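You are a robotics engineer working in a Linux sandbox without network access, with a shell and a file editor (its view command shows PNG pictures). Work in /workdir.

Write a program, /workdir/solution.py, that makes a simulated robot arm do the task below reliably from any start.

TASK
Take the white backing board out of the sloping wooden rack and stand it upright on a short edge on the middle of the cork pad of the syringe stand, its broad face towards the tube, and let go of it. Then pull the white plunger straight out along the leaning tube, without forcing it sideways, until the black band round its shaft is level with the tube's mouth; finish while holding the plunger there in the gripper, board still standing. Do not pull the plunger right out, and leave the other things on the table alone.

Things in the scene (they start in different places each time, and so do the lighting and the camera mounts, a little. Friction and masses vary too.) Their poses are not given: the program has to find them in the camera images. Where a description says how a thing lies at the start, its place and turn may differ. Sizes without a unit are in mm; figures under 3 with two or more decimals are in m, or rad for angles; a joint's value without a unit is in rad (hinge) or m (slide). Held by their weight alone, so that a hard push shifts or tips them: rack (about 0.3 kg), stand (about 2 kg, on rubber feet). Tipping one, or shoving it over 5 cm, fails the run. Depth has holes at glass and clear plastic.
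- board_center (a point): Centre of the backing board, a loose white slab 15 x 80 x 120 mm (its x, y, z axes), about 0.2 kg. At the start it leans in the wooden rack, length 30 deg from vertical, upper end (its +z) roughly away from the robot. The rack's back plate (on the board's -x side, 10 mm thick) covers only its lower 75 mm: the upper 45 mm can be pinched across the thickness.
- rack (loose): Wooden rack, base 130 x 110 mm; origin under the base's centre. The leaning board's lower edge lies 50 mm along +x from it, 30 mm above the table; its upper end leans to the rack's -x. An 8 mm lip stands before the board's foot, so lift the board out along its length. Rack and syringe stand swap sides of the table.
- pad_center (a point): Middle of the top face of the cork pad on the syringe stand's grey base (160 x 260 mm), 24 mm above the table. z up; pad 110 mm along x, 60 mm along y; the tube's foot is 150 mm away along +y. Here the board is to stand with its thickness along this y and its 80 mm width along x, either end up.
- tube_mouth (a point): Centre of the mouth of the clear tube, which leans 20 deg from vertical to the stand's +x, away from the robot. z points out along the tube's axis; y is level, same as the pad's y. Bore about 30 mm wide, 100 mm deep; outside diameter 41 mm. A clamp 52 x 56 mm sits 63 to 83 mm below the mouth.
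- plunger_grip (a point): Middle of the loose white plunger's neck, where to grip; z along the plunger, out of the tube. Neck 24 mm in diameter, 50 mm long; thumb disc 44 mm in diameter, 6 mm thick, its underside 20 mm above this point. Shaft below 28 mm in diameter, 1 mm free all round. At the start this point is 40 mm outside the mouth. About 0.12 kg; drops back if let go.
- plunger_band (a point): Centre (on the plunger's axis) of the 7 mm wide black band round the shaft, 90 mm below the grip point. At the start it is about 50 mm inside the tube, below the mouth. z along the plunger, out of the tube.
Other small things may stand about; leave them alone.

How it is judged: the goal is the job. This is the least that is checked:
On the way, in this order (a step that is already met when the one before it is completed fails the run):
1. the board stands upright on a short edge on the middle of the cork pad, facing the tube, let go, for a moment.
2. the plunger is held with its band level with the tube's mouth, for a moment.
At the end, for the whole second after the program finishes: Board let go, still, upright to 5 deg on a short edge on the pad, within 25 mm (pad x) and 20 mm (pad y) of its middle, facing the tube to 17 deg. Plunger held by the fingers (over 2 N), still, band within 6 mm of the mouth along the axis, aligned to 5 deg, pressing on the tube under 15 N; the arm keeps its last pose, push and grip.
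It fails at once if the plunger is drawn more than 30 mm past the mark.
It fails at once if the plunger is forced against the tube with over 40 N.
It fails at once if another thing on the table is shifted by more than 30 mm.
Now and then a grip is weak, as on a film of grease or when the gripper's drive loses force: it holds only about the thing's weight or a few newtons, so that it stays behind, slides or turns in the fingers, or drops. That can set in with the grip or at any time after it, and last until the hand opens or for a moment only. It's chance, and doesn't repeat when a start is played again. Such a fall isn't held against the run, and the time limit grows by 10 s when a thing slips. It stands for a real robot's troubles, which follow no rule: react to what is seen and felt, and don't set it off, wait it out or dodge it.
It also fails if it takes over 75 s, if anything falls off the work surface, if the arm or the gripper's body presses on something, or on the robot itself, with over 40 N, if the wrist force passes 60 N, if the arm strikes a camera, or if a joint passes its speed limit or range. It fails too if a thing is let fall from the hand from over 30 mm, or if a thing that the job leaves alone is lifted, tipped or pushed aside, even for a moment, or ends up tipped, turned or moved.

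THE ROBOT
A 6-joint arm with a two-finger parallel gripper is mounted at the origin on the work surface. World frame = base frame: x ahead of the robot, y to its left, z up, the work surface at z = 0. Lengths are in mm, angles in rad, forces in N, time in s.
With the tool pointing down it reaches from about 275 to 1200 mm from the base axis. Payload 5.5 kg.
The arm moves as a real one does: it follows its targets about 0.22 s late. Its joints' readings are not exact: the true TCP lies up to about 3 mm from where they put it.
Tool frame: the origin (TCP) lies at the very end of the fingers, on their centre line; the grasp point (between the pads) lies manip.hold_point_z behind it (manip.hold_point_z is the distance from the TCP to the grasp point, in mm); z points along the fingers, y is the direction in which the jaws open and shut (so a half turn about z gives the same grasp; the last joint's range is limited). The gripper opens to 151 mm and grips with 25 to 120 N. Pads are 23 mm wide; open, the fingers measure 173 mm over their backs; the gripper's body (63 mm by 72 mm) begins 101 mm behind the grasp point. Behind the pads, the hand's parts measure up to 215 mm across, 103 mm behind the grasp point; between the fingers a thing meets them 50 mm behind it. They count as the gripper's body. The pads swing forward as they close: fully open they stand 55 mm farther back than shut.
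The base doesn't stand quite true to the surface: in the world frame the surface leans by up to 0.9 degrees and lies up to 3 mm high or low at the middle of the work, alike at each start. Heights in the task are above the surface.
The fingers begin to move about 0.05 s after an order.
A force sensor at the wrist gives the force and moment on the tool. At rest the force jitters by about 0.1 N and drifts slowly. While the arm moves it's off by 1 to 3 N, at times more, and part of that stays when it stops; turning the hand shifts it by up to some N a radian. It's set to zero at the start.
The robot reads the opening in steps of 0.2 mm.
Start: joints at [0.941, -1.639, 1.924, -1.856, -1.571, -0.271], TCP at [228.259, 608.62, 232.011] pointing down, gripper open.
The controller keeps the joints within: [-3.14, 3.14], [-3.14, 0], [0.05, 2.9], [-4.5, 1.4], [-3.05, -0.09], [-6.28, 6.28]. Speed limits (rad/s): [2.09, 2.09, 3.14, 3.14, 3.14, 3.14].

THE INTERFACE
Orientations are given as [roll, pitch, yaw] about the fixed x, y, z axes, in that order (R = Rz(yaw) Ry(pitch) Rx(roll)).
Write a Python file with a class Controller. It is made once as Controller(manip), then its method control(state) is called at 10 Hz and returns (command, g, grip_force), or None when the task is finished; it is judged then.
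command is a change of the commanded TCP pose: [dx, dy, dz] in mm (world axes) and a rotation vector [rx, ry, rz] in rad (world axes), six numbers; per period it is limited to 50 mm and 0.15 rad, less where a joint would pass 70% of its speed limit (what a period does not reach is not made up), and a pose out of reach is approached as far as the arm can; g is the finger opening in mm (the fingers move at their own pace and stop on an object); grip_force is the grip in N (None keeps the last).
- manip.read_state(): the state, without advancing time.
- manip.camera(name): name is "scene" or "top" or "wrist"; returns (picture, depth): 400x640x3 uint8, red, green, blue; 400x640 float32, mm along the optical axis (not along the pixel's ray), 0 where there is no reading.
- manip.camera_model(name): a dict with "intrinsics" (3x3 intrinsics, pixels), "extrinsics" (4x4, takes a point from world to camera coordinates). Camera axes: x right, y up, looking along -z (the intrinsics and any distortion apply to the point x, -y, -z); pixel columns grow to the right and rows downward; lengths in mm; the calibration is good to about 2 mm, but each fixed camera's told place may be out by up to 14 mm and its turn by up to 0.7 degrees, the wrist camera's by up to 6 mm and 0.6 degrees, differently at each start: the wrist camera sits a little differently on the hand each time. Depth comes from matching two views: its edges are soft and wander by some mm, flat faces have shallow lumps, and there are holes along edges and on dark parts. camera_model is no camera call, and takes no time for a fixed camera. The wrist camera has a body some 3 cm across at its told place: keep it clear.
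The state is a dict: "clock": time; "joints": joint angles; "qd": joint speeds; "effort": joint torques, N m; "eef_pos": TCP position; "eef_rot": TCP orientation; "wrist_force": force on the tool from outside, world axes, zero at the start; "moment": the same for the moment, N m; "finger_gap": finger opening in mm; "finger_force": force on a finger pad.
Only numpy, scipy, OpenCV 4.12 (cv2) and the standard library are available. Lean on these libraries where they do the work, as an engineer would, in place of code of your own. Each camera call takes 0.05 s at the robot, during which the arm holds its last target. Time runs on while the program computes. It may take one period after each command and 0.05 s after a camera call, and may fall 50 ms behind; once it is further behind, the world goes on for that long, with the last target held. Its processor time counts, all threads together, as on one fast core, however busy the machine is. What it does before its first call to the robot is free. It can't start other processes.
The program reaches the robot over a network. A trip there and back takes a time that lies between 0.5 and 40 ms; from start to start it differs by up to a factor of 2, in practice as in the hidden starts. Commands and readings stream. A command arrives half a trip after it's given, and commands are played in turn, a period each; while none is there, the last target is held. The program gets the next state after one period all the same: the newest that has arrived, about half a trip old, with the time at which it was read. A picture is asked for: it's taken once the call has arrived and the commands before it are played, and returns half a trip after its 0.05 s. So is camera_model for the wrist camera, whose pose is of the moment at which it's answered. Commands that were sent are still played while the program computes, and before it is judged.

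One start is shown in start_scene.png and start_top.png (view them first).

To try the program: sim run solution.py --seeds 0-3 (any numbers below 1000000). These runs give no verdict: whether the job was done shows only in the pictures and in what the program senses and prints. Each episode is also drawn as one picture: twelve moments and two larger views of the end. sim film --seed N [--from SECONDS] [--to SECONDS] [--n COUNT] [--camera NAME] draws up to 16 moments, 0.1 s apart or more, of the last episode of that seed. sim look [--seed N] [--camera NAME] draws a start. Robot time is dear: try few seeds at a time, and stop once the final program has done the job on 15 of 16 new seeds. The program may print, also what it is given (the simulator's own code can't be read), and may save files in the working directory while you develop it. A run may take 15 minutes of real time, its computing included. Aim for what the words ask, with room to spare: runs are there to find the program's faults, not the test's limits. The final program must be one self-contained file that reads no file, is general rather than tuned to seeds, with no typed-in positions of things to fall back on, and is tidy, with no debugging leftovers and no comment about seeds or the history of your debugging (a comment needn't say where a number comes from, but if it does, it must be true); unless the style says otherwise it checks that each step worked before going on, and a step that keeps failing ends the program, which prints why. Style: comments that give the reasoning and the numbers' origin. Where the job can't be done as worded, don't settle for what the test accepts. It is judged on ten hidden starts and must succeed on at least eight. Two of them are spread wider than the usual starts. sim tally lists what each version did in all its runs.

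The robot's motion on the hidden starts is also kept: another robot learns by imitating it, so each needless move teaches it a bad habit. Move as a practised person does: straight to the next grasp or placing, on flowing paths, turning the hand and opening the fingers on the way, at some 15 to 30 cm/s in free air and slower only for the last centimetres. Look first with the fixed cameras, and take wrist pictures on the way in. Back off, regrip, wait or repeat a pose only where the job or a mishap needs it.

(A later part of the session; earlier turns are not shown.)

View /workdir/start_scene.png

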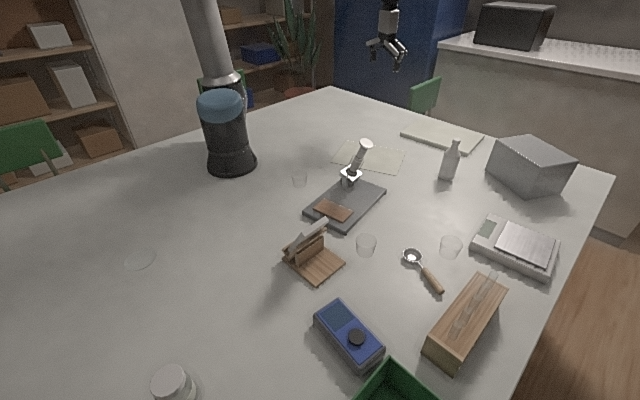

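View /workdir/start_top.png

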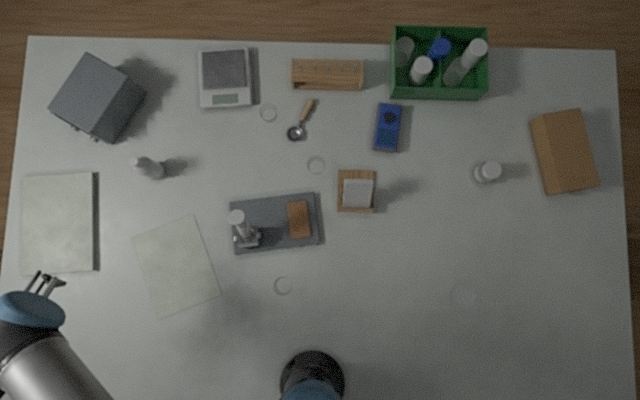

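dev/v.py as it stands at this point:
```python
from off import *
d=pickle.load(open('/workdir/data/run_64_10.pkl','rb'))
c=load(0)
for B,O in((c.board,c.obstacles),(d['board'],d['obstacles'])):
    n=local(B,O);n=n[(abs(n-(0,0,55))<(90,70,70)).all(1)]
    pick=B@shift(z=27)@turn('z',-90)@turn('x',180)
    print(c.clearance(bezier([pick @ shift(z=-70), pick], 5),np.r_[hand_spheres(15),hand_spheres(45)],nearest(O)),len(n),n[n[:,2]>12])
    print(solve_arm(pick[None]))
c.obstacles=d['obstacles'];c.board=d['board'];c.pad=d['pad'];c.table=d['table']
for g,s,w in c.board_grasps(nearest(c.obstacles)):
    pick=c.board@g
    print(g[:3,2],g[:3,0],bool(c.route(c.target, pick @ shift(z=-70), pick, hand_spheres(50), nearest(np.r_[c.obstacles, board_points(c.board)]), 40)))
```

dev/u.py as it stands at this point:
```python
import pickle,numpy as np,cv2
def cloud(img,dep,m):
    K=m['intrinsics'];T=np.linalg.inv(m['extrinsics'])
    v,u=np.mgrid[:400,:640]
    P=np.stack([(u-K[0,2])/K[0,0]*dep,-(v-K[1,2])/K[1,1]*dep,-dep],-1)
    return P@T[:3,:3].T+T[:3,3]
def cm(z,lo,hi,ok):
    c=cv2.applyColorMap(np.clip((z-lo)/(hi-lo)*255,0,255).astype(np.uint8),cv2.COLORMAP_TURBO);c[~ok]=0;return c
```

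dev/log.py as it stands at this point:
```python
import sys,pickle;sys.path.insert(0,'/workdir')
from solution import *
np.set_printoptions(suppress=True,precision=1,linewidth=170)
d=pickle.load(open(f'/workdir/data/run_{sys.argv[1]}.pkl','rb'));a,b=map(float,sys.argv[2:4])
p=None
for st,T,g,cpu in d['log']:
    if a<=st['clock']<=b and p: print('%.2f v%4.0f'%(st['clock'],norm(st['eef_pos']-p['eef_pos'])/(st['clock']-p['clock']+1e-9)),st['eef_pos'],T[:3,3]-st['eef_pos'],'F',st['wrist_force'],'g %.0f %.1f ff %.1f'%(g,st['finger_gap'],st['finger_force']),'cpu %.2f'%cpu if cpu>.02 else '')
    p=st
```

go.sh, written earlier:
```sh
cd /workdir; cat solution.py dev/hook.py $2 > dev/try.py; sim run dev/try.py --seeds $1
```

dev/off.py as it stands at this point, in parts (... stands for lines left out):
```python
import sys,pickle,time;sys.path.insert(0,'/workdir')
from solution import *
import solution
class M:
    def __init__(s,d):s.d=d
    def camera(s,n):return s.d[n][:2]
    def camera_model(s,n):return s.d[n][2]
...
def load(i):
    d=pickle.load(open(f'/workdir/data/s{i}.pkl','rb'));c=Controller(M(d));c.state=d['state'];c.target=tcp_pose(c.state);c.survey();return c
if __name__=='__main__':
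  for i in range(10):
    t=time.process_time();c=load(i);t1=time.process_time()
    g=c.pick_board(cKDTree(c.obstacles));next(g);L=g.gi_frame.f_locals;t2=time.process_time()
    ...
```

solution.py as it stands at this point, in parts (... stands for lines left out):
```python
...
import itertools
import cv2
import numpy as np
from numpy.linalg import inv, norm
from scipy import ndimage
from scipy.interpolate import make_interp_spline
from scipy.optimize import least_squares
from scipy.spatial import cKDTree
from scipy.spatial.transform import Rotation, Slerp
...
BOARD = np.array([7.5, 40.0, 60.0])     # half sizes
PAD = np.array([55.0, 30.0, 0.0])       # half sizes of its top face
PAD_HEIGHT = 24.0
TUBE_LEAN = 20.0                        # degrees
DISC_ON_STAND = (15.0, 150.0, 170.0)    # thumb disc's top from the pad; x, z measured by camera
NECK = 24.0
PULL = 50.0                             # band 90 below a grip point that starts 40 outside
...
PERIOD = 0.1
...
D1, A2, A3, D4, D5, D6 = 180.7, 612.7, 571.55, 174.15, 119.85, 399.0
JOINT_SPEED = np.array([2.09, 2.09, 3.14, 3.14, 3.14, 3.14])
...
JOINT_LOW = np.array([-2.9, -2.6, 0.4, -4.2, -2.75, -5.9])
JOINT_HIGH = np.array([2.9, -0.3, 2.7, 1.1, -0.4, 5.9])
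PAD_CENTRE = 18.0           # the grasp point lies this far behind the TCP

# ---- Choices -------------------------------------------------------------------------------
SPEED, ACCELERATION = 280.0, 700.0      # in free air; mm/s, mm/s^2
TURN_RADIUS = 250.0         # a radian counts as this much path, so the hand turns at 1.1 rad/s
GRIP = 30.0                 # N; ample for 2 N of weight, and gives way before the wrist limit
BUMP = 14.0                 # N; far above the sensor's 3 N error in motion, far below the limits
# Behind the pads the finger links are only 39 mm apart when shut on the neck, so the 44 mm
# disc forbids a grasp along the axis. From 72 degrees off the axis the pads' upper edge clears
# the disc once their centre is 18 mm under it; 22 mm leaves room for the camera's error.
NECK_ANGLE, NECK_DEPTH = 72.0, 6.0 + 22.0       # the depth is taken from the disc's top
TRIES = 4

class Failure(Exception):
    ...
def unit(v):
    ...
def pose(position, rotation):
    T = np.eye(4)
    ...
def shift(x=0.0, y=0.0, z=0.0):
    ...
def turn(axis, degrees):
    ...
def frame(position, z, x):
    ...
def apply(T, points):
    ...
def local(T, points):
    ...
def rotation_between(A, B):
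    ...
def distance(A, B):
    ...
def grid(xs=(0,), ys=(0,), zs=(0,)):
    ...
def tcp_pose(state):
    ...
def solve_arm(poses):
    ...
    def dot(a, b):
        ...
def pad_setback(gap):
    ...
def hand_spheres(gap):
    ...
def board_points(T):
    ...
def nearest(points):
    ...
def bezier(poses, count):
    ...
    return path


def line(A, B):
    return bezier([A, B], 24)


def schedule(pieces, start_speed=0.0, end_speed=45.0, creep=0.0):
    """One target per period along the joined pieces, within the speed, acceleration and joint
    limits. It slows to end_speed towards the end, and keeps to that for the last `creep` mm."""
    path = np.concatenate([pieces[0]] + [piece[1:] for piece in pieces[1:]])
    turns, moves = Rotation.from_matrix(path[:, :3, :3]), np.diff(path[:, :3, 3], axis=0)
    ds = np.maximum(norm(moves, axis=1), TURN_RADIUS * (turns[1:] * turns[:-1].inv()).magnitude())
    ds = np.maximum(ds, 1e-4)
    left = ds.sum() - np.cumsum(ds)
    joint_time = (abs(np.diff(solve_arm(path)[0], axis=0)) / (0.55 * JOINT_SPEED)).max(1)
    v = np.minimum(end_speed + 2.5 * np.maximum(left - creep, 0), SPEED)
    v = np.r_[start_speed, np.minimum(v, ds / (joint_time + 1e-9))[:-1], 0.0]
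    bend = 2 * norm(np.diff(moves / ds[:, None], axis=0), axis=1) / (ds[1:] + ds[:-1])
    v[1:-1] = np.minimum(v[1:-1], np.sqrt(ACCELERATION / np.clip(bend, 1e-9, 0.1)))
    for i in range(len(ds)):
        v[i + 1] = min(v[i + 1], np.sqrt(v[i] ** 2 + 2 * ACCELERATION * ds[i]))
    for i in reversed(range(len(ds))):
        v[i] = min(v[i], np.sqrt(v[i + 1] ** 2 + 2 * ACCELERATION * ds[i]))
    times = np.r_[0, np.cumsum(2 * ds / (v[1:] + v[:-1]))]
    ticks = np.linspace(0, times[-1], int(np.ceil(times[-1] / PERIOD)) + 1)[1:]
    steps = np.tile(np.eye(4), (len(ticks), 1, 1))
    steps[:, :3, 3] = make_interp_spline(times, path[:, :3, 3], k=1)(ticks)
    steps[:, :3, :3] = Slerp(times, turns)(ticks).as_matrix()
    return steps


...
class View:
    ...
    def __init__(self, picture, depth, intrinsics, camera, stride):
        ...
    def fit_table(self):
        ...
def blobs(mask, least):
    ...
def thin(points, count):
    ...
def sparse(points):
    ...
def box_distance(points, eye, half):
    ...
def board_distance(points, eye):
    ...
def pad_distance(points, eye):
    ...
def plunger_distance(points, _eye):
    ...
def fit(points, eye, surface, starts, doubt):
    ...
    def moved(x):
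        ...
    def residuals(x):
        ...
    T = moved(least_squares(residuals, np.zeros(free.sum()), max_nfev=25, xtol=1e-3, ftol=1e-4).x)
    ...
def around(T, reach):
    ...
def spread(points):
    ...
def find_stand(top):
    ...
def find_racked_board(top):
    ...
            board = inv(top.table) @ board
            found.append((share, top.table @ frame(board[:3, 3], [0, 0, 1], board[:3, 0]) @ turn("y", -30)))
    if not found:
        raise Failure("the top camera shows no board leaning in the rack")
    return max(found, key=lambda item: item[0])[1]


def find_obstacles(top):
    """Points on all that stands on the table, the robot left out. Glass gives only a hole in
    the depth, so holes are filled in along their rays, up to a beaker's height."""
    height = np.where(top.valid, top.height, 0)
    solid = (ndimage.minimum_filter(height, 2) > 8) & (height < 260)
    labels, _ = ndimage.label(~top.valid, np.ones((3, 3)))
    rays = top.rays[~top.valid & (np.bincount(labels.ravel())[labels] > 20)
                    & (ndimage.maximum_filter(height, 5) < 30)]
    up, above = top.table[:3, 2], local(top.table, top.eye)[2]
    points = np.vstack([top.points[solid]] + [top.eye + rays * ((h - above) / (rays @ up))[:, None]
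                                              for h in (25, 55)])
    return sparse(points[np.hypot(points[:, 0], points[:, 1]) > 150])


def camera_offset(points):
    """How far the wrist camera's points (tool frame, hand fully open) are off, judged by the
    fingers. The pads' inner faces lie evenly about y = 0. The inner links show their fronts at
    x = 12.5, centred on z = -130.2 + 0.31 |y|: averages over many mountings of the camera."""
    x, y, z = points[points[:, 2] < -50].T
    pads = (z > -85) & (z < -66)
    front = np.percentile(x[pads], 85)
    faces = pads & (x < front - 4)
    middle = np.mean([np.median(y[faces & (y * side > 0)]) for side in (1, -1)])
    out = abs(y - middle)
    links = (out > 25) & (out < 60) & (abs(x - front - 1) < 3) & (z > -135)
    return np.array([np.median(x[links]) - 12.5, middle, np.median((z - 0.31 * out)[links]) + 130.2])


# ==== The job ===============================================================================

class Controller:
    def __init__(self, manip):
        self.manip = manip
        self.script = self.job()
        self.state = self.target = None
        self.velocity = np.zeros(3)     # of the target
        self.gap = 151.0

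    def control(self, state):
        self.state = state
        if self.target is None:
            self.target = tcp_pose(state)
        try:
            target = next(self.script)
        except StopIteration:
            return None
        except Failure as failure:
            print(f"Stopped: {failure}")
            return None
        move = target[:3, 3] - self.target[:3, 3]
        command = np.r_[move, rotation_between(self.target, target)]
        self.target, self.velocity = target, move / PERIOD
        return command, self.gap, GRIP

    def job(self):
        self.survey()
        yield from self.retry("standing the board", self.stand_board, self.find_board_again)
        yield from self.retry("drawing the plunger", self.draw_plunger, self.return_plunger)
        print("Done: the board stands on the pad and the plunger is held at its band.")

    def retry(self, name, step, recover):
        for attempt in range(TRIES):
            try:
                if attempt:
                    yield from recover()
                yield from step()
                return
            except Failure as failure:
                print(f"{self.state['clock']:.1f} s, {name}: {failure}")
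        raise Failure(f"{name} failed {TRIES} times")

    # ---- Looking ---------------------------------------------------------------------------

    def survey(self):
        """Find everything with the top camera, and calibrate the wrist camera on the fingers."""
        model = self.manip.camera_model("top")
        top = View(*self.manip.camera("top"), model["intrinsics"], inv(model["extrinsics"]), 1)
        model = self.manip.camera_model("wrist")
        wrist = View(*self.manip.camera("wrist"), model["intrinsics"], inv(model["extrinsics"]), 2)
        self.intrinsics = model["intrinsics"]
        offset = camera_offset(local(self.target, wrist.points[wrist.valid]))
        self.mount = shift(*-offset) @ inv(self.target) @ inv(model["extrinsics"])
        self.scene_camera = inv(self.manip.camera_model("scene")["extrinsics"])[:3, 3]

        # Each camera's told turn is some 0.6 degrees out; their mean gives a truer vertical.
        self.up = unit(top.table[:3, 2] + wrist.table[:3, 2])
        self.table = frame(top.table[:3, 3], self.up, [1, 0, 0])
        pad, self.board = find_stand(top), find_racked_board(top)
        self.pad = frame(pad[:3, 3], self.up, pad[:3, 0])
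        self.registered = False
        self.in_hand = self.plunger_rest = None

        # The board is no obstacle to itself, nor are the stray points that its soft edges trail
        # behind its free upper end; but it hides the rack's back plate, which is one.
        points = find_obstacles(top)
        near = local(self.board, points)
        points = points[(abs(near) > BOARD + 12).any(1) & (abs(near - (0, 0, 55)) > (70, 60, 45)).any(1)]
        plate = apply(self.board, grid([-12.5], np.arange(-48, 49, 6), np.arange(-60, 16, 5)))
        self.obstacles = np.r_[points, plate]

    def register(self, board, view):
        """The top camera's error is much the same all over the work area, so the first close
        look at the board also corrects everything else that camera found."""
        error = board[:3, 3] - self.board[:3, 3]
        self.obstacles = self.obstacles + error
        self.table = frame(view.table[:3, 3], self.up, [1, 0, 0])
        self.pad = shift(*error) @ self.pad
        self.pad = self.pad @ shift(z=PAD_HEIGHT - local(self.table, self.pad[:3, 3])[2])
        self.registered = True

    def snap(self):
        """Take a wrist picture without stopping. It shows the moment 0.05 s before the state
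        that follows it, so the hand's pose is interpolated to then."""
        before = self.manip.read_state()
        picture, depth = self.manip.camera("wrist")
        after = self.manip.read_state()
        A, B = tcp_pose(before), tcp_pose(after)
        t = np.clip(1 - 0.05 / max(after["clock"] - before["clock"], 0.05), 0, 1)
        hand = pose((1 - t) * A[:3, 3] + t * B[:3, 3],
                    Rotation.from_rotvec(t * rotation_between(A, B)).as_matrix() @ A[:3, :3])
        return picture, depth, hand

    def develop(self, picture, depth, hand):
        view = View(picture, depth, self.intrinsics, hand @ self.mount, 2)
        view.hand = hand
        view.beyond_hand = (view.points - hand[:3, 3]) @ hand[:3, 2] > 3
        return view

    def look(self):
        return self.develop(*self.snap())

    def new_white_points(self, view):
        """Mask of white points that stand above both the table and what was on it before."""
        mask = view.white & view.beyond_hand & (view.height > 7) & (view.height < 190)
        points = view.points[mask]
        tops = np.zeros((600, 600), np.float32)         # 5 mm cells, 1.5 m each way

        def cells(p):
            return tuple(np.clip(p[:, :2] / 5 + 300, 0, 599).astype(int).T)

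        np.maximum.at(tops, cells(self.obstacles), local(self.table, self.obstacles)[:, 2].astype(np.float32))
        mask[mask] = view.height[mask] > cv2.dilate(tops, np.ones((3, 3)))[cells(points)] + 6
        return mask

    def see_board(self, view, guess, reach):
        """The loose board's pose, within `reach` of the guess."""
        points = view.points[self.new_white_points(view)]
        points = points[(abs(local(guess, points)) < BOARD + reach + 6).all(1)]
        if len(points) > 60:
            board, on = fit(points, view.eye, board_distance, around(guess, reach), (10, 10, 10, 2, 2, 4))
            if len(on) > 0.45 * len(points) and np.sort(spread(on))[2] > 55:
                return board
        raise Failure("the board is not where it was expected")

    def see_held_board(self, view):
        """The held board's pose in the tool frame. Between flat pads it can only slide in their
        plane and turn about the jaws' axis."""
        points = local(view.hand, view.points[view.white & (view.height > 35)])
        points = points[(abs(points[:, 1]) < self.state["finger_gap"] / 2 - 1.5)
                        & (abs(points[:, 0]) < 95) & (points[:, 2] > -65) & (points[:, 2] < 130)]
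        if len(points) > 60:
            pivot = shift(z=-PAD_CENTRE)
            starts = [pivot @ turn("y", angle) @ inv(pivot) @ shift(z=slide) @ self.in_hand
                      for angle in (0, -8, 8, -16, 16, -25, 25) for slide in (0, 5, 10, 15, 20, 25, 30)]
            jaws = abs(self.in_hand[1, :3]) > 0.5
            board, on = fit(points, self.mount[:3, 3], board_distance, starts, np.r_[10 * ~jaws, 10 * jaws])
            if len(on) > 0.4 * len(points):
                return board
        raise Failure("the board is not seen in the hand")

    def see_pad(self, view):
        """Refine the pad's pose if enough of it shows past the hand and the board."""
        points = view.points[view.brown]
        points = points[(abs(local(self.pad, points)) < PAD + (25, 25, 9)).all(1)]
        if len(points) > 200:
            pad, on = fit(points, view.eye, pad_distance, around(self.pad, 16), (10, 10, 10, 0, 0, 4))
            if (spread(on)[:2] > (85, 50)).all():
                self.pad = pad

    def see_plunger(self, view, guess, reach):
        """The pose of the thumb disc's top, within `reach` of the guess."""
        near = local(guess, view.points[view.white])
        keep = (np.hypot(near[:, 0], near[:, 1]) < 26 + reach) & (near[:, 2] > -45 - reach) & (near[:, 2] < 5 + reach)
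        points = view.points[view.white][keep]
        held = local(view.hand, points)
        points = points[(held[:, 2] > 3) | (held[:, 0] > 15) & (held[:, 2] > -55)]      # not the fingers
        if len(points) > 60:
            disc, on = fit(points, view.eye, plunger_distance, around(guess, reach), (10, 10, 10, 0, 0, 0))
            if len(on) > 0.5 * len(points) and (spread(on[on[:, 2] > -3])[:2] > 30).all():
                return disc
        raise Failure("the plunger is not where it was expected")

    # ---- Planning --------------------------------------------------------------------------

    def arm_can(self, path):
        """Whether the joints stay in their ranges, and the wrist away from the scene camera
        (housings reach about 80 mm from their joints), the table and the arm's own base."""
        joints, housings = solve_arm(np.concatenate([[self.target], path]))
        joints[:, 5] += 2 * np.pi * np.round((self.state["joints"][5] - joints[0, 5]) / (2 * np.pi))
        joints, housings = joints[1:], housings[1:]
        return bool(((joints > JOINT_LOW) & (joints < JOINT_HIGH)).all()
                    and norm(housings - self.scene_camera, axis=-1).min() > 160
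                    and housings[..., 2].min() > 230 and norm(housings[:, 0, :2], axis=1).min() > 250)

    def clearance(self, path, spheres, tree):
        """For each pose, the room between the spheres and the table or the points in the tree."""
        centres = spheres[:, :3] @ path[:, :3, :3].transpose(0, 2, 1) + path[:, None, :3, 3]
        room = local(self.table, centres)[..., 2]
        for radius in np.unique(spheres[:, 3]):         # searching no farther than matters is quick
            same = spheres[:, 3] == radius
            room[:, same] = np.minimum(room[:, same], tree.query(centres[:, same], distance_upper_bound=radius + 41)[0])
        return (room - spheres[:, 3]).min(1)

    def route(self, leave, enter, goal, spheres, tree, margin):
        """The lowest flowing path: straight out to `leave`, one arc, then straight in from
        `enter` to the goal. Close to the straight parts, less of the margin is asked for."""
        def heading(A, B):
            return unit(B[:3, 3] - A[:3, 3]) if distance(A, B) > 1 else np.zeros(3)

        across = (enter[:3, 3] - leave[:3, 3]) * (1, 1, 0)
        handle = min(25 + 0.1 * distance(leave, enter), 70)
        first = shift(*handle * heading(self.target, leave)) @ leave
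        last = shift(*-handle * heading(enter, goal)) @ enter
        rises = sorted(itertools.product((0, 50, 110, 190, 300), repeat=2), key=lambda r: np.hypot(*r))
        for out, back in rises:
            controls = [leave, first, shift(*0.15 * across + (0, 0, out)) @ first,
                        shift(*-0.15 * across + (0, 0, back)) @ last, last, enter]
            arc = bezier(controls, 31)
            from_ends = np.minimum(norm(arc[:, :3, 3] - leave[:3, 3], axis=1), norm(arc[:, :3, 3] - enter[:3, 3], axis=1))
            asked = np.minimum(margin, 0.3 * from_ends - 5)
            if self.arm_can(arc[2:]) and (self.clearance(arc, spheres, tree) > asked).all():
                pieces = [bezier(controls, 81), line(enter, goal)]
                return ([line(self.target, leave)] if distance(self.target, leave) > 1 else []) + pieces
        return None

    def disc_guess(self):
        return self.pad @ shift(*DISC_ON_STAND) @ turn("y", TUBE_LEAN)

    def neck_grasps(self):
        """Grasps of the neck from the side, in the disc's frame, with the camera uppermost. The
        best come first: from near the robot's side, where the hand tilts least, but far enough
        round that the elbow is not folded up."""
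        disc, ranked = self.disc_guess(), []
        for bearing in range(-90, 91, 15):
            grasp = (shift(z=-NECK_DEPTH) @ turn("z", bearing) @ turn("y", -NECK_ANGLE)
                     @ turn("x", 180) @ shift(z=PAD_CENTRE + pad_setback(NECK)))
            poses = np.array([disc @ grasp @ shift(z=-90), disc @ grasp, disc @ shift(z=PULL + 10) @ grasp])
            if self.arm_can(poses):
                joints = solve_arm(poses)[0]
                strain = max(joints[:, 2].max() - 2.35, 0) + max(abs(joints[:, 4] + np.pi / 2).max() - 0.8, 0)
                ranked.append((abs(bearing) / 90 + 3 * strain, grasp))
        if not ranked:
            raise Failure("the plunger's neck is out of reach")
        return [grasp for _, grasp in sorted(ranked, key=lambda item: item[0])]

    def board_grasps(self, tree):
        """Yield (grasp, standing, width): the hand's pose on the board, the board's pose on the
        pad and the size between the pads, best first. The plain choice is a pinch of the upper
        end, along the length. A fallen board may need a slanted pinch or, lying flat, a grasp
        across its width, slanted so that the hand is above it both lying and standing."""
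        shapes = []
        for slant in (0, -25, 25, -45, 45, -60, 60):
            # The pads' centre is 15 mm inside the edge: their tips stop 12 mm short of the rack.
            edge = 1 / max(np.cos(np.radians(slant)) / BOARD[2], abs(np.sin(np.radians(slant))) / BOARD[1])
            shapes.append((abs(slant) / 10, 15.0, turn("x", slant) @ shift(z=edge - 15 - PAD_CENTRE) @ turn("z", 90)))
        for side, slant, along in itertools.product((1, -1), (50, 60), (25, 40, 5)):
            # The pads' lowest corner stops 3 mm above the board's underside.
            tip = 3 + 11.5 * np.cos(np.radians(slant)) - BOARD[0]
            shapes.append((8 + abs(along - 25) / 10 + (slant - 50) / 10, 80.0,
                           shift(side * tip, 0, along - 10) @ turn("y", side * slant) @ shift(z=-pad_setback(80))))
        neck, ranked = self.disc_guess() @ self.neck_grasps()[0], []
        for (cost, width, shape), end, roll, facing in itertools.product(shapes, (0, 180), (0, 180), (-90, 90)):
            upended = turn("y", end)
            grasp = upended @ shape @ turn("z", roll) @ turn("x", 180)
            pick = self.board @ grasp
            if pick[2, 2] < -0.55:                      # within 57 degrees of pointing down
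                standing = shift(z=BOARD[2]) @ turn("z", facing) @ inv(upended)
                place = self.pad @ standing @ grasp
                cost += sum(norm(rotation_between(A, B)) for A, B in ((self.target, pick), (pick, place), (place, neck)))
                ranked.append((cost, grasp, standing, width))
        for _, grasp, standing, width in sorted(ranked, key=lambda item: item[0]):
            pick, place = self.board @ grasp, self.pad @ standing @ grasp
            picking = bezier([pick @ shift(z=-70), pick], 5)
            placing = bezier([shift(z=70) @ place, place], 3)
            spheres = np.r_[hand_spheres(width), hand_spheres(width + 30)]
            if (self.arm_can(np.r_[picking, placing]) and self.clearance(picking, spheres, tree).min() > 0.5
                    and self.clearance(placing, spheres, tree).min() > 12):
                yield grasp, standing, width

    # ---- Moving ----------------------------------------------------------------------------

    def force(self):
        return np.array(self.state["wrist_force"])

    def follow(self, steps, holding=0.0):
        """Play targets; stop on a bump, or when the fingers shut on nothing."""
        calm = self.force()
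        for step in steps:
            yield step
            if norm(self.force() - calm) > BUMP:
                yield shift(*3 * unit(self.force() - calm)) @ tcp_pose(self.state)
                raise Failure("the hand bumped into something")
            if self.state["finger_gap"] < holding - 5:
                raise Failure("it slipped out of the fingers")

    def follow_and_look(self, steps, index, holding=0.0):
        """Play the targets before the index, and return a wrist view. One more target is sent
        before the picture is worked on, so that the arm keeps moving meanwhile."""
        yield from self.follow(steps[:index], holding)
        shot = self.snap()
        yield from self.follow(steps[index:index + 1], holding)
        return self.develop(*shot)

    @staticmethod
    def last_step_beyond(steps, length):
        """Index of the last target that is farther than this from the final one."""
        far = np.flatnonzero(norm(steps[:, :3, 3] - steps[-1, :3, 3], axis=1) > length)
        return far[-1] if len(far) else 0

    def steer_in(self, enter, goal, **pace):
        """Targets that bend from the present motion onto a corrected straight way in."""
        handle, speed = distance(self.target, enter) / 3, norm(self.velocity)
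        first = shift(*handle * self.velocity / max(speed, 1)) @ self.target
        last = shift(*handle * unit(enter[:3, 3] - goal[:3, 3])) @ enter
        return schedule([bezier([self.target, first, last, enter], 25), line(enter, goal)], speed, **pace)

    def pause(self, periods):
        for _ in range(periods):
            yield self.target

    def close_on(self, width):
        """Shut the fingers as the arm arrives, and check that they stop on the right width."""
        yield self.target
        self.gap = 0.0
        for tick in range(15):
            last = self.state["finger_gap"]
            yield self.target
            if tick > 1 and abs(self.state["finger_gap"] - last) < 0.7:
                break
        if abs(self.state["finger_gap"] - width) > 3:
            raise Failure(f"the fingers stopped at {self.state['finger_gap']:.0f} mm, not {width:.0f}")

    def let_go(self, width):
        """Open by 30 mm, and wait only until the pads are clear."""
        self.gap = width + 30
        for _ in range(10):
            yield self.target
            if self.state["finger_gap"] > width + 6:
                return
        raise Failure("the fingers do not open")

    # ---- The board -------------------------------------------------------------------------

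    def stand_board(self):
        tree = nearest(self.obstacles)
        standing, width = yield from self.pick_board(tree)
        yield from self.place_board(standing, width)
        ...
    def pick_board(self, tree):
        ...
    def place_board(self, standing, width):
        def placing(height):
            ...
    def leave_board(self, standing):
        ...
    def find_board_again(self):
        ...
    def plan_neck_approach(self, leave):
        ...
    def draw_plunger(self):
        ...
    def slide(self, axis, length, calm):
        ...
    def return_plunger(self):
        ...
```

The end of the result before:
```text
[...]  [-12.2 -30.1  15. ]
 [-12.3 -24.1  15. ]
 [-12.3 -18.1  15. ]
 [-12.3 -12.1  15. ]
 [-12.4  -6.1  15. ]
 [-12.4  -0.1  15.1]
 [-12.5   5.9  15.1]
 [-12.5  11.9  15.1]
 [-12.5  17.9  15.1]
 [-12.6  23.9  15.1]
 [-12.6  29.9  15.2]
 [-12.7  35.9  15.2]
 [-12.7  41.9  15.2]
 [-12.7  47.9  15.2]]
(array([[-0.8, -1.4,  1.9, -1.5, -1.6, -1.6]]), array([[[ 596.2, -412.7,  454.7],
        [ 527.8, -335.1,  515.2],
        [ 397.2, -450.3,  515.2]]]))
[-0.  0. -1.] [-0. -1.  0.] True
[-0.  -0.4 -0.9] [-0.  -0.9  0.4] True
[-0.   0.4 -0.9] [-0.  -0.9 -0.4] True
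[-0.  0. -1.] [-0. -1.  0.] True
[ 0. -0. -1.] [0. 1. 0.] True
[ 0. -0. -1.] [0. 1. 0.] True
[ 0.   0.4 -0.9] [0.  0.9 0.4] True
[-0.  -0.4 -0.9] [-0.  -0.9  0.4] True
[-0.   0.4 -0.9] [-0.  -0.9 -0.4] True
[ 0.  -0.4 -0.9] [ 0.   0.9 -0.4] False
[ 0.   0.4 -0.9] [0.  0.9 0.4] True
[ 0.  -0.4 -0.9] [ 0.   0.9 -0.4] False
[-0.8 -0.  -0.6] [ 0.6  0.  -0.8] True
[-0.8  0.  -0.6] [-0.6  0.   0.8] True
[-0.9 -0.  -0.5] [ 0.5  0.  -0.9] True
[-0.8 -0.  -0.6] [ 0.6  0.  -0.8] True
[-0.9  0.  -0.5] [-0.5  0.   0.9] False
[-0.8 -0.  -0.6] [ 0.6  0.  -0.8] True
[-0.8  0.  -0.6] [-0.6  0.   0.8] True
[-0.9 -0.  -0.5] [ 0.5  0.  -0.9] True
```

```bash
cd /workdir; cat > dev/v.py <<'E'
from off import *
d=pickle.load(open('/workdir/data/run_64_10.pkl','rb'))
c=load(0)
print(d['board'],d['pad'],sep='\n')
t,(pic,dep,hand),st=d['shots'][0];print(inv(d['board'])@hand)
for st,T,g,cpu in d['log'][46:47]: print(np.round(inv(d['board'])@T,3))
c.obstacles=d['obstacles'];c.board=d['board'];c.pad=d['pad'];c.table=d['table']
g,s,w=next(c.board_grasps(nearest(c.obstacles)))
pick=c.board@g
n=local(c.pad,c.obstacles);n=n[(abs(n[:,:2])<90).all(1)&(n[:,2]>10)];print(n)
n=local(d['board'],c.obstacles);n=n[(abs(n[:,:2])<120).all(1)&(n[:,2]>20)];print(n)
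E
python3 dev/v.py | head -90
```

```text
[[  -0.6   -0.7    0.4  443.6]
 [   0.6   -0.7   -0.4 -260.3]
 [   0.5    0.     0.9   87.3]
 [   0.     0.     0.     1. ]]
[[  1.   -0.1   0.  633.8]
 [  0.1   1.    0.  102.6]
 [ -0.   -0.    1.   22.9]
 [  0.    0.    0.    1. ]]
[[   0.    -1.    -0.    72.5]
 [  -0.9   -0.     0.4 -104.2]
 [  -0.4    0.    -0.9  106.5]
 [   0.     0.     0.     1. ]]
[[ -0.   -1.    0.   -0. ]
 [ -0.9  -0.    0.4 -14. ]
 [ -0.4   0.   -0.9  30.1]
 [  0.    0.    0.    1. ]]
[[ -8.3  16.3  10.2]
 [-29.3 -18.1  11.8]
 [-15.2  -7.6  11.7]
 [ 49.4 -88.3  34.1]
 [ 55.5 -89.1  34.1]
 [ 61.7 -89.9  34.1]]
[]
```

```bash
cd /workdir; cat > dev/v.py <<'E'
from off import *
import u
d=pickle.load(open('/workdir/data/run_64_10.pkl','rb'))
ims=[]
for O in (d['obstacles'],load(1).obstacles):
    O=O[np.argsort(O[:,2])];im=np.zeros((600,1000,3),'u1');c=u.cm(O[None,:,2],0,260,np.ones((1,len(O)),bool))[0]
    for p,k in zip(O,c): cv2.circle(im,(int(500-p[1]/2),int(550-p[0]/2)),1,k.tolist(),-1)
    cv2.circle(im,(int(500-609/2),int(550-228/2)),20,(255,255,255));ims.append(im)
cv2.imwrite('/workdir/pics/a.png',np.hstack(ims))
E
python3 dev/v.py
```

View /workdir/pics/a.png

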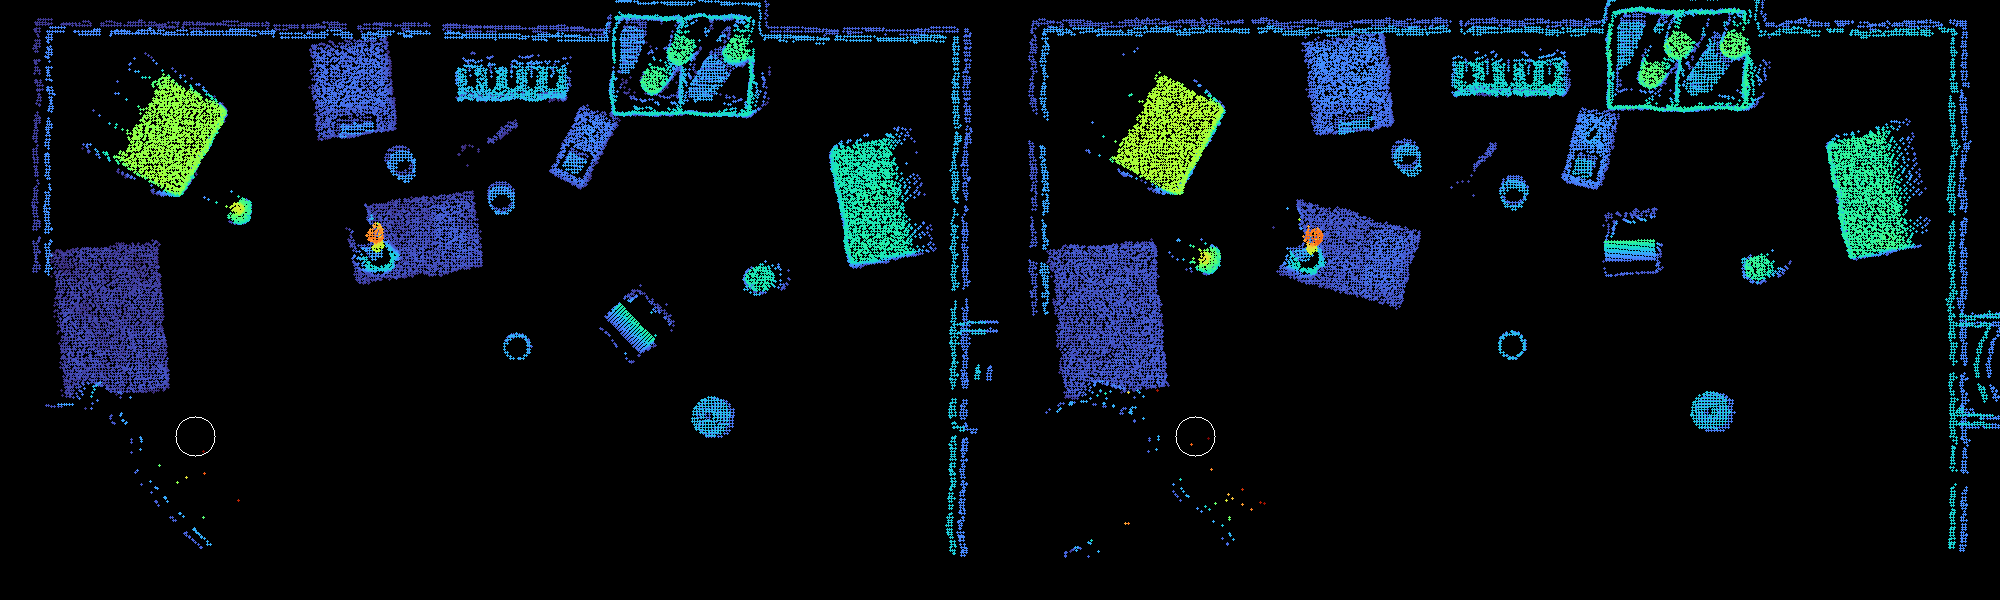

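```bash
cd /workdir; python3 - <<'E'
s=open('solution.py').read()
a=s.index('def find_obstacles');b=s.index('def camera_offset')
s=s[:a]+'''def find_obstacles(top):
    """Points on all that stands on the table. Nothing there is 260 mm high but the robot, which
    is left out with its fringe of stray points. Glass gives only a hole in the depth, so holes
    are filled in along their rays, up to a beaker's height."""
    height = np.where(top.valid, top.height, 0).astype(np.float32)
    robot = cv2.dilate(height, np.ones((15, 15))) > 260
    height = cv2.medianBlur(height, 5)
    solid = top.valid & ~robot & (height > 8)
    labels, _ = ndimage.label(~top.valid, np.ones((3, 3)))
    glass = ~top.valid & ~robot & (np.bincount(labels.ravel())[labels] > 20) & (cv2.dilate(height, np.ones((5, 5))) < 30)
    up, above = top.table[:3, 2], local(top.table, top.eye)[2]
    points = [top.eye + top.rays[mask] * ((level - above) / (top.rays[mask] @ up))[:, None]
              for mask, level in ((solid, height[solid]), (glass, 25), (glass, 55))]
    return sparse(np.vstack(points))


def find_loose_board(points, eye):
    """The pose of a board that lies anyhow, from its points; None if they are not a board's.
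    The largest flat face is found first, and then tried as each of the board's faces."""
    few, random = thin(points, 400), np.random.default_rng(0)
    a, b, c = few[random.integers(len(few), size=(3, 150))]
    normals = np.cross(b - a, c - a)
    normals /= norm(normals, axis=1, keepdims=True) + 1e-9
    on_plane = (abs(((few - a[:, None]) * normals[:, None]).sum(-1)) < 2) & normals.any(1)[:, None]
    face = few[on_plane[on_plane.sum(1).argmax()]]
    middle = face.mean(0)
    along, _, normal = np.linalg.svd(face - middle, full_matrices=False)[2]
    plane = frame(middle, normal * np.sign(normal @ (eye - middle)), along)
    centre, _, angle = cv2.minAreaRect(local(plane, face)[:, :2].astype(np.float32))
    plane = plane @ shift(*centre) @ turn("z", angle)
    fits = []
    for depth, upward in zip(BOARD, (turn("y", -90), turn("x", 90), np.eye(4))):
        starts = [around(plane @ turn("z", quarter) @ shift(z=-depth) @ upward, 8) for quarter in (0, 90)]
        fits.append(fit(points, eye, board_distance, np.concatenate(starts), (15, 15, 15, 10, 10, 10)))
    board, on = max(fits, key=lambda item: len(item[1]))
    sides = spread(on)
    whole = (sides > 1.5 * BOARD - 3).sum() >= 2        # three quarters of a face, at least
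    return board if whole and len(on) > 0.55 * len(points) else None


'''+s[b:]
s=s.replace("end_speed + 2.5 *","end_speed + 3.5 *")
s=s.replace("GRIP = 30.0                 # N; ample for 2 N of weight, and gives way before the wrist limit\n",
"GRIP = 25.0                 # N; ample for 2 N of weight, and gives way before the wrist limit\nFIRM_GRIP = 70.0            # N; for slanted grasps, where the weight twists the board on the pads\n")
s=s.replace("        self.gap = 151.0\n","        self.gap, self.grip = 151.0, GRIP\n").replace("self.gap, GRIP\n","self.gap, self.grip\n")
s=s.replace("self.in_hand = self.plunger_rest = None","self.in_hand = self.plunger_rest = self.onward = None")
s=s.replace('''        for _, grasp, standing, width in sorted(ranked, key=lambda item: item[0]):
            pick, place = self.board @ grasp, self.pad @ standing @ grasp
            picking = bezier([pick @ shift(z=-70), pick], 5)
            placing = bezier([shift(z=70) @ place, place], 3)
            spheres = np.r_[hand_spheres(width), hand_spheres(width + 30)]
            if (self.arm_can(np.r_[picking, placing]) and self.clearance(picking, spheres, tree).min() > 0.5
                    and self.clearance(placing, spheres, tree).min() > 12):
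                yield grasp, standing, width
''','''        tight = []
        for _, grasp, standing, width in sorted(ranked, key=lambda item: item[0]):
            pick, place = self.board @ grasp, self.pad @ standing @ grasp
            picking = bezier([pick @ shift(z=-70), pick], 5)
            placing = bezier([shift(z=70) @ place, place], 3)
            spheres = np.r_[hand_spheres(width), hand_spheres(width + 35)]
            if self.arm_can(np.r_[picking, placing]) and self.clearance(placing, spheres, tree).min() > 12:
                room = self.clearance(picking, spheres, tree).min()
                if room > 1.5:
                    yield grasp, standing, width
                elif room > -3:                         # within the map's own error
                    tight.append((room, grasp, standing, width))
        for item in sorted(tight, key=lambda item: -item[0]):
            yield item[1:]
''')
s=s.replace('''        for out, back in rises:
''','''        for margin, (out, back) in itertools.product((margin, margin / 2), rises):
''')
s=s.replace("asked = np.minimum(margin, 0.3 * from_ends - 5)","asked = np.minimum(margin, 0.3 * from_ends - 8)")
a=s.index('    # ---- The board ----')
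s=s[:a]+'''    def gripping(self, width):
        return self.gap == 0 and abs(self.state["finger_gap"] - width) < 3

    def go(self, goal):
        yield from self.follow(schedule([line(self.target, goal)]))

    # ---- The board -------------------------------------------------------------------------

    def stand_board(self):
        if self.in_hand is None and not self.board_stands():
            yield from self.pick_board()
        if self.in_hand is not None:
            yield from self.carry_board()
            yield from self.set_down(self.pad @ self.standing, self.up)
        yield from self.leave_board()

    def board_stands(self):
        """Upright on the pad's middle, to within half of what the task allows."""
        error = inv(self.pad) @ self.board
        return (abs(error[2, 2]) > np.cos(np.radians(4)) and abs(error[1, 0]) > np.cos(np.radians(8))
                and (abs(error[:3, 3] - (0, 0, BOARD[2])) < (12, 10, 8)).all())

    def pick_board(self):
        with_board = nearest(np.r_[self.obstacles, board_points(self.board)])
        for grasp, self.standing, self.width in self.board_grasps(nearest(self.obstacles)):
            pick = self.board @ grasp
            path = self.route(self.target, pick @ shift(z=-70), pick, hand_spheres(self.width + 35), with_board, 40)
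            if path:
                break
        else:
            raise Failure("there is no free grasp of the board")
        self.gap, self.grip = self.width + 35, GRIP if grasp[2, 2] ** 2 > 0.99 else FIRM_GRIP
        # The look comes early enough to correct 25 mm before the fingers reach the board.
        steps = schedule(path)
        view = yield from self.follow_and_look(steps, self.last_step_beyond(steps, 95))
        board = self.see_board(view, self.board, 24)
        if not self.registered:
            self.register(board, view)
        self.board, pick = board, board @ grasp
        yield from self.follow(self.steer_in(pick @ shift(z=-35), pick))
        self.in_hand = inv(grasp)
        yield from self.close_on(self.width)

    def carry_board(self):
        """Lift the board and bring it over the pad, looking at it once at each end."""
        # Out along its length, which clears the rack's lip; a board that lies goes straight up.
        held = self.target @ self.in_hand
        length = held[:3, 2] * np.sign(held[2, 2])
        out = length if length[2] > 0.7 else self.up
        place = self.pad @ self.standing @ inv(self.in_hand)
        spheres = np.r_[hand_spheres(self.width), np.c_[board_points(self.in_hand), np.full(35, 10.0)]]
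        path = self.route(shift(*40 * out) @ self.target, shift(*60 * self.up) @ place, place,
                          spheres, nearest(self.obstacles), 25)
        if not path:
            raise Failure("there is no free way to the pad")
        steps = schedule(path)

        # A grip that gives way at the lift would drop the board later on: better put it back.
        lifted = np.argmax(norm(steps[:, :3, 3] - self.target[:3, 3], axis=1) > 50) + 1
        view = yield from self.follow_and_look(steps, lifted, self.width)
        before, self.in_hand = self.in_hand, self.see_held_board(view)
        if distance(before, self.in_hand) > 6 and distance(held, self.board) < 5:
            yield from self.go(shift(*20 * out) @ self.board @ inv(self.in_hand))
            yield from self.set_down(self.board, out)
            raise Failure("the board slid in the fingers")

        steps = steps[lifted + 1:]
        view = yield from self.follow_and_look(steps, self.last_step_beyond(steps, 60), self.width)
        self.see_pad(view)
        self.in_hand = self.see_held_board(view)

    def set_down(self, rest, out):
        """Lower the held board to its resting pose against the direction `out`, and let go.
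        The contact is stiff and the arm answers 0.3 s late, so from 1 mm above the expected
        place it creeps, until the support pushes back or it is 3 mm past."""
        touch = rest @ inv(self.in_hand)
        height = (self.target[:3, 3] - touch[:3, 3]) @ out
        steps = self.steer_in(shift(*min(20, height / 2) * out) @ touch, shift(*-3 * out) @ touch,
                              end_speed=7.0, creep=4.0)
        calm = self.force()
        for step in [*steps, steps[-1], steps[-1]]:
            yield step
            if self.state["finger_gap"] < self.width - 5:
                raise Failure("it slipped out of the fingers")
            if (self.force() - calm) @ out > 3.5:
                break
        yield tcp_pose(self.state)                      # takes back what was commanded ahead
        if distance(self.target, touch) > 8:
            raise Failure("the board met something on its way down")
        self.board, self.in_hand = rest, None
        yield from self.let_go(self.width)

    def leave_board(self):
        """Set off for the plunger, and check on the way that the board stays standing."""
        near = distance(self.target, self.board) < 100
        steps = self.way_to_neck(self.target @ shift(z=-45 * near))
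        if near:
            clear = np.argmax(norm(steps[:, :3, 3] - self.target[:3, 3], axis=1) > 80)
            view = yield from self.follow_and_look(steps, clear)
            self.board, steps = self.see_board(view, self.board, 8), steps[clear + 1:]
            if not self.board_stands():
                raise Failure("the board does not stand properly on the pad")
        self.onward = steps

    def find_board_again(self):
        """After a mishap: if the board is still held, back off and see how; if not, look for it
        where it last rested, and then from above the place where it was lost."""
        lost_at = tcp_pose(self.state)[:3, 3]
        yield from self.pause(3)
        if self.in_hand is not None and self.gripping(self.width):
            yield from self.go(shift(*20 * self.up) @ self.target)
            self.in_hand = self.see_held_board(self.look())
            return
        self.in_hand = None
        self.gap = max(self.state["finger_gap"] + 20 * (self.gap == 0), 50)
        yield from self.pause(2)
        if distance(self.target, self.board) < 200:
            back = 130 - (self.board[:3, 3] - self.target[:3, 3]) @ self.target[:3, 2]
            if back > 5:
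                yield from self.go(self.target @ shift(z=-back))
            try:
                self.board = self.see_board(self.look(), self.board, 8)
                return
            except Failure:
                pass
        # From here the wrist camera sees some 0.5 by 0.9 m of table past the open fingers.
        for quarter in (0, 90, -90):
            above = frame([*lost_at[:2], 350], -self.up, self.target[:3, 0]) @ turn("z", quarter) @ shift(x=50)
            rise = shift(z=max(300 - self.target[2, 3], 0)) @ self.target
            path = bezier([self.target, rise, above], 41)
            if not self.arm_can(path[-1:]):
                continue
            steps = schedule([path])
            yield from self.follow(steps[:len(steps) // 2])
            self.gap = 151.0
            yield from self.follow(steps[len(steps) // 2:])
            yield self.target
            view = self.look()
            for blob in blobs(ndimage.binary_closing(self.new_white_points(view)) & view.valid, 100)[:3]:
                board = find_loose_board(view.points[blob], view.eye)
                if board is not None:
                    self.board = board
                    return
        raise Failure("the board is nowhere to be seen")

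    # ---- The plunger -----------------------------------------------------------------------

    def way_to_neck(self, leave):
        disc = self.disc_guess()
        points = np.r_[self.obstacles, board_points(self.board)]
        others = nearest(points[norm(local(disc, points)[:, :2], axis=1) > 45])
        spheres, tree = hand_spheres(NECK_OPENING), nearest(points)
        for self.neck_grasp in self.neck_grasps():
            goal = disc @ self.neck_grasp
            enter = goal @ shift(z=-70)
            if self.clearance(bezier([enter, goal], 4), spheres, others).min() > 20:
                path = self.route(leave, enter, goal, spheres, tree, 25)
                if path:
                    return schedule(path)
        raise Failure("there is no free way to the plunger's neck")

    def draw_plunger(self):
        self.gap, self.grip = NECK_OPENING, GRIP
        if self.onward is not None:
            view = yield from self.follow_and_look(self.onward, self.last_step_beyond(self.onward, 70))
            self.plunger_rest = self.see_plunger(view, self.disc_guess(), 16)
            goal = self.plunger_rest @ self.neck_grasp
            yield from self.follow(self.steer_in(goal @ shift(z=-35), goal))
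        self.calm = self.force()
        yield from self.close_on(NECK)

        # The band is out by as much as the disc has moved, which the wrist camera sees.
        drawn = 0.0
        for _ in range(TRIES):
            yield from self.slide(PULL - drawn)
            disc = self.see_plunger(self.look(), self.target @ inv(self.neck_grasp), 8)
            drawn = local(self.plunger_rest, disc[:3, 3])[2]
            yield self.target
            if not self.gripping(NECK) or self.state["finger_force"] < GRIP / 3:
                raise Failure("the grip on the plunger is weak")
            if abs(PULL - drawn) < 2 and norm(self.side_force()) < 7:
                return
        raise Failure("the plunger does not stay at its mark")

    def side_force(self):
        axis, force = self.plunger_rest[:3, 2], self.force() - self.calm
        return force - axis * (force @ axis)

    def slide(self, length):
        """Move along the tube and settle, giving way to any sideways force beyond the sensor's
        3 N error. The gain is low because the contact is stiff and the arm answers late."""
        axis, give = self.plunger_rest[:3, 2], np.zeros(3)
        steps = schedule([line(self.target, shift(*length * axis) @ self.target)], top_speed=60.0, end_speed=25.0)
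        for step in [*steps] + 3 * [steps[-1]]:
            side = self.side_force()
            give += 0.02 * side * max(1 - 3 / max(norm(side), 1e-9), 0)
            yield shift(*give) @ step
            if norm(self.force() - self.calm) > 28:     # the stand slides or the run fails at 40
                yield tcp_pose(self.state)
                raise Failure("the plunger binds in the tube")

    def return_plunger(self):
        """Lower the plunger before letting go, so that it does not drop; then grip it afresh,
        or back off for another look if the fingers had missed the neck."""
        held = self.gripping(NECK)
        if held:
            goal = self.plunger_rest @ self.neck_grasp
            yield from self.slide(5 - (self.target[:3, 3] - goal[:3, 3]) @ self.plunger_rest[:3, 2])
        self.gap = NECK_OPENING
        yield from self.pause(3)
        if held:
            self.onward = None
            yield from self.go(goal)
        else:
            goal = self.disc_guess() @ self.neck_grasp
            yield from self.go(goal @ shift(z=-90))
            yield from self.pause(2)
            self.onward = schedule([line(self.target, goal)])
'''
s=s.replace("end_speed=45.0, creep=0.0):","top_speed=SPEED, end_speed=45.0, creep=0.0):").replace("np.maximum(left - creep, 0), SPEED)","np.maximum(left - creep, 0), top_speed)")
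s=s.replace("TRIES = 4","NECK_OPENING = 55.0         # wider than the disc\nTRIES = 4")
open('solution.py','w').write(s)
E
sed -i 's/g=c.pick_board(cKDTree(c.obstacles))/g=c.pick_board()/; s/g=c.place_board(L\[.standing.\],15)/c.board=L["pick"]@c.in_hand;g=c.carry_board()/; s/L\[.standing.\];c.plan_neck_approach/c.standing;c.onward=c.way_to_neck/' dev/off.py; OMP_NUM_THREADS=1 python3 dev/off.py && sh dev/go.sh 0-1; python3 dev/log.py 64_10 7 30
```

```text
0 [641.7  99.3  27.7] 7.7 [ 448.2 -259.6   89.5] -45.8 18772 0.09 0.02 45 232.0 [-0.  0. -1.] [-0. -1.  0.]
     29 225.0 0.01 [ 1.   0.1 -0. ] 24 217.0 0.01 [ 0.7 -0.4 -0.6] [ 0.5 -1.4  2.4 -3.2 -2.3  0.5]
1 [574.8 230.   32.1] -16.1 [ 599.3 -259.7   92.6] 1.0 19129 0.09 0.02 45 233.0 [-0.  0. -1.] [-0. -1.  0.]
     32 232.0 0.01 [ 1.  -0.3 -0. ] 23 222.0 0.01 [ 0.8 -0.2 -0.6] [ 0.6 -1.4  2.3 -3.1 -2.2  0.7]
2 [ 503.9 -356.1   18.5] -2.1 [608.2 132.4  72.8] -10.0 18850 0.07 0.02 34 232.0 [-0.  0. -1.] [-0. -1.  0.]
     33 307.0 0.04 [ 1. -0. -0.] 25 201.0 0.01 [ 0.5  0.6 -0.5] [-1.3 -1.6  2.3 -1.5 -0.8 -2.2]
3 [642.4 127.4   7.4] 13.5 [ 593.4 -119.3   66.7] 29.5 18818 0.08 0.02 40 232.0 [-0.  0. -1.] [-0. -1.  0.]
     30 198.0 0.01 [ 1.   0.2 -0. ] 24 196.0 0.01 [ 0.8 -0.3 -0.6] [ 0.5 -1.4  2.4 -3.3 -2.3  0.4]
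4 [625.5 104.9  27.5] -5.8 [ 475.5 -236.6   91.1] -19.5 18749 0.08 0.02 43 232.0 [-0.  0. -1.] [-0. -1.  0.]
     27 221.0 0.01 [ 1.  -0.1 -0. ] 23 217.0 0.01 [ 0.7 -0.3 -0.6] [ 0.5 -1.4  2.4 -3.2 -2.2  0.5]
5 [ 463.  -302.2   25.1] -14.1 [398.4 188.8  75.7] 7.1 18471 0.08 0.02 28 232.0 [-0.  0. -1.] [-0. -1.  0.]
     34 312.0 0.03 [ 1.  -0.2 -0. ] 26 202.0 0.01 [ 0.5  0.7 -0.5] [-1.3 -1.6  2.3 -1.4 -0.8 -2.2]
6 [ 567.7 -243.2   24.8] 10.6 [544.2 182.   74.1] -17.0 18750 0.08 0.02 32 232.0 [-0.  0. -1.] [-0. -1.  0.]
     30 309.0 0.05 [ 1.   0.2 -0. ] 25 207.0 0.01 [ 0.4  0.7 -0.5] [-1.1 -1.6  2.3 -1.5 -0.8 -2.2]
7 [614.2  38.   31.5] -3.8 [ 528.2 -162.1   88.4] 4.6 18764 0.08 0.02 41 232.0 [-0.  0. -1.] [-0. -1.  0.]
     29 220.0 0.01 [ 1.  -0.1 -0. ] 23 221.0 0.01 [ 0.7 -0.3 -0.6] [ 0.3 -1.5  2.5 -3.3 -2.1  0.4]
8 [ 562.  -184.1   30.3] 13.1 [517.1 188.   78.5] -3.1 18636 0.08 0.02 31 232.0 [-0.  0. -1.] [-0. -1.  0.]
     30 331.0 0.05 [ 1.   0.2 -0. ] 25 213.0 0.01 [ 0.4  0.8 -0.5] [-1.  -1.7  2.3 -1.5 -0.8 -2.2]
9 [ 486.  -355.7   33.7] -9.6 [640.5 257.5  80.3] -41.6 18610 0.08 0.02 33 232.0 [-0.  0. -1.] [-0. -1.  0.]
     37 341.0 0.04 [ 1.  -0.2 -0. ] 23 223.0 0.01 [ 0.8  0.1 -0.6] [-1.4 -2.1  2.7 -2.2 -0.7 -1.4]
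seed 0: stopped at 7.11 s: the force at the wrist passed 60 N (7.11 s, 0.1 s of it while the program computed)
  peaks (forces smoothed over 0.04 s; joint_speed as a share of its limit): {'wrist_N': 60.85, 'joint_speed': 0.37}
  printed:
      [0.0] 64_10 pad [641.8  99.2  27.5] board [ 448.4 -258.3   89. ] mount [  95.8  -14.3 -222.8] up [17.  11.2]
      [3.8] board [ -0.1   5.  -14.7  -0.3  -0.1  -0.6] dist 166.7
      [5.9] held [-0.  -1.1 12.5 -0.1  0.   0. ]
    7.1 s, standing the board: the board met something on its way down
seed 1: ran (15.66 s, 0.1 s of it while the program computed)
  peaks (forces smoothed over 0.04 s; joint_speed as a share of its limit): {'wrist_N': 14.74, 'joint_speed': 0.45}
  printed:
      [0.0] 50_-36 pad [ 504.  -355.9   18.6] board [608.5 131.9  74.6] mount [  94.5   -8.5 -222.6] up [14.3  8.4]
      [2.8] board [-7.  18.5 12.8  0.4  0.3  2. ] dist 157.1
      [4.8] held [-0.   0.8 -1.1  0.4 -0.   0. ]
      [7.0] pad [-0.3  2.9  1.3 -0.   0.  -0. ] h 24.3
      [7.0] held [-0.   0.2 -0.1  0.1  0.   0. ]
      [9.7] board [-0.4 -0.1 -0.2  0.  -0.7  0.2] dist 86.1
      [10.8] disc [-0.7 -2.1 -3.1] on stand [ 13.3 147.9 167.3] in hand [ 38.4 -28.4  69.2]
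      [13.4] disc [ 1.   1.1 -2.1] on stand [ 30.6 148.9 212. ] in hand [ 25.8  -0.  -25.7]
      [14.1] disc [ 1.   0.9 -1.6] on stand [ 31.4 148.6 214.3] in hand [ 25.8   0.1 -25.9]
    Done: the board stands on the pad and the plunger is held at its band.
seed 0 drawn, picture: /workdir/pics/film_16_0.png
seed 1 drawn, picture: /workdir/pics/film_16_1.png
2 run
7.07 v 278 [586.  -73.9 214.7] [32.6 86.4  5.2] F [-0.2 -0.6 -1.9] g 0 13.8 ff 31.3 
7.17 v 278 [596.1 -48.2 216.8] [32.6 86.5  2. ] F [ 0.3  0.9 -0.8] g 0 13.8 ff 31.3 
7.27 v 278 [606.3 -22.3 218.3] [32.3 86.  -3.3] F [-0.4  0.3 -2.6] g 0 13.8 ff 31.3 
7.37 v 277 [616.4   3.5 218.8] [ 29.9  79.4 -11.1] F [ 0.8 -0.2 -2. ] g 0 13.8 ff 31.3 
7.47 v 275 [626.4  29.1 217.6] [ 24.5  65.2 -20.2] F [-0.3  1.  -2. ] g 0 13.8 ff 31.3 
7.57 v 257 [635.6  52.8 214.1] [ 17.4  46.9 -30.8] F [ 0.9  1.1 -2.7] g 0 13.8 ff 31.3 
7.73 v 191 [646.   80.9 203.6] [  6.9  22.7 -34.9] F [ 0.2  1.4 -2.2] g 0 13.8 ff 31.3 cpu 0.02
7.83 v 124 [649.5  90.  196. ] [  1.3  15.  -39.3] F [ 0.6  0.6 -1.6] g 0 13.8 ff 31.3 
7.93 v 128 [651.5  96.5 185.1] [ -2.5   9.  -37.9] F [ 0.3  1.2 -1.6] g 0 13.8 ff 31.3 
8.03 v 129 [651.7 100.8 172.9] [ -3.7   4.7 -33.2] F [ 0.4 -0.4 -3. ] g 0 13.8 ff 31.3 
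8.13 v 118 [650.7 103.2 161.4] [ -3.1   2.2 -27.7] F [ 0.1 -0.4 -3. ] g 0 13.8 ff 31.3 
8.23 v 101 [649.5 104.5 151.4] [ -1.9   0.9 -22.4] F [ 0.3 -0.3 -2.5] g 0 13.8 ff 31.3 
8.33 v  83 [648.6 105.1 143.2] [ -1.1   0.3 -17.9] F [ 0.5 -1.2 -2.6] g 0 13.8 ff 31.3 
8.43 v  67 [648.  105.3 136.6] [ -0.5   0.  -14.2] F [-0.1 -0.8 -2.9] g 0 13.8 ff 31.3 
8.53 v  53 [647.7 105.3 131.3] [ -0.3  -0.1 -11.2] F [ 0.4 -0.1 -3.1] g 0 13.8 ff 31.3 
8.63 v  42 [647.5 105.3 127.1] [-0.1 -0.1 -8.8] F [ 0.4 -1.  -3.2] g 0 13.8 ff 31.3 
8.73 v  33 [647.4 105.3 123.8] [-0.1 -0.1 -7. ] F [ 0.7 -0.4 -2.5] g 0 13.8 ff 31.3 
8.83 v  26 [647.4 105.3 121.2] [-0.  -0.1 -5.8] F [ 0.3 -0.4 -2.9] g 0 13.8 ff 31.3 
8.93 v  21 [647.3 105.3 119.1] [ 0.  -0.1 -5.2] F [-0.1 -0.5 -2.5] g 0 13.8 ff 31.3 
9.03 v  18 [647.3 105.3 117.3] [-0.  -0.1 -4.9] F [ 0.2 -0.8 -2.2] g 0 13.8 ff 31.3 
9.13 v  16 [647.3 105.2 115.8] [ 0.  -0.1 -4.4] F [ 0.4 -0.5 -2.4] g 0 13.8 ff 31.3 
9.23 v   9 [647.5 105.1 115. ] [-0.2  0.1  3. ] F [-1.2 -0.1 19.1] g 0 13.8 ff 34.1 
9.33 v   4 [647.9 105.1 114.7] [-0.6  0.1  3.2] F [-2.4  0.3 30.6] g 0 13.8 ff 35.5 
9.43 v   6 [647.7 105.1 115.3] [-0.3  0.1  2.7] F [-1.5 -0.3  4.9] g 0 13.8 ff 32.1 
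9.53 v   9 [647.3 105.2 116. ] [ 0.  -0.   1.9] F [ 0.3 -0.5 -2.8] g 0 13.8 ff 31.3 
9.63 v   9 [647.3 105.2 117. ] [ 0. -0.  1.] F [ 0.5 -0.5 -2.5] g 0 13.8 ff 31.3
```

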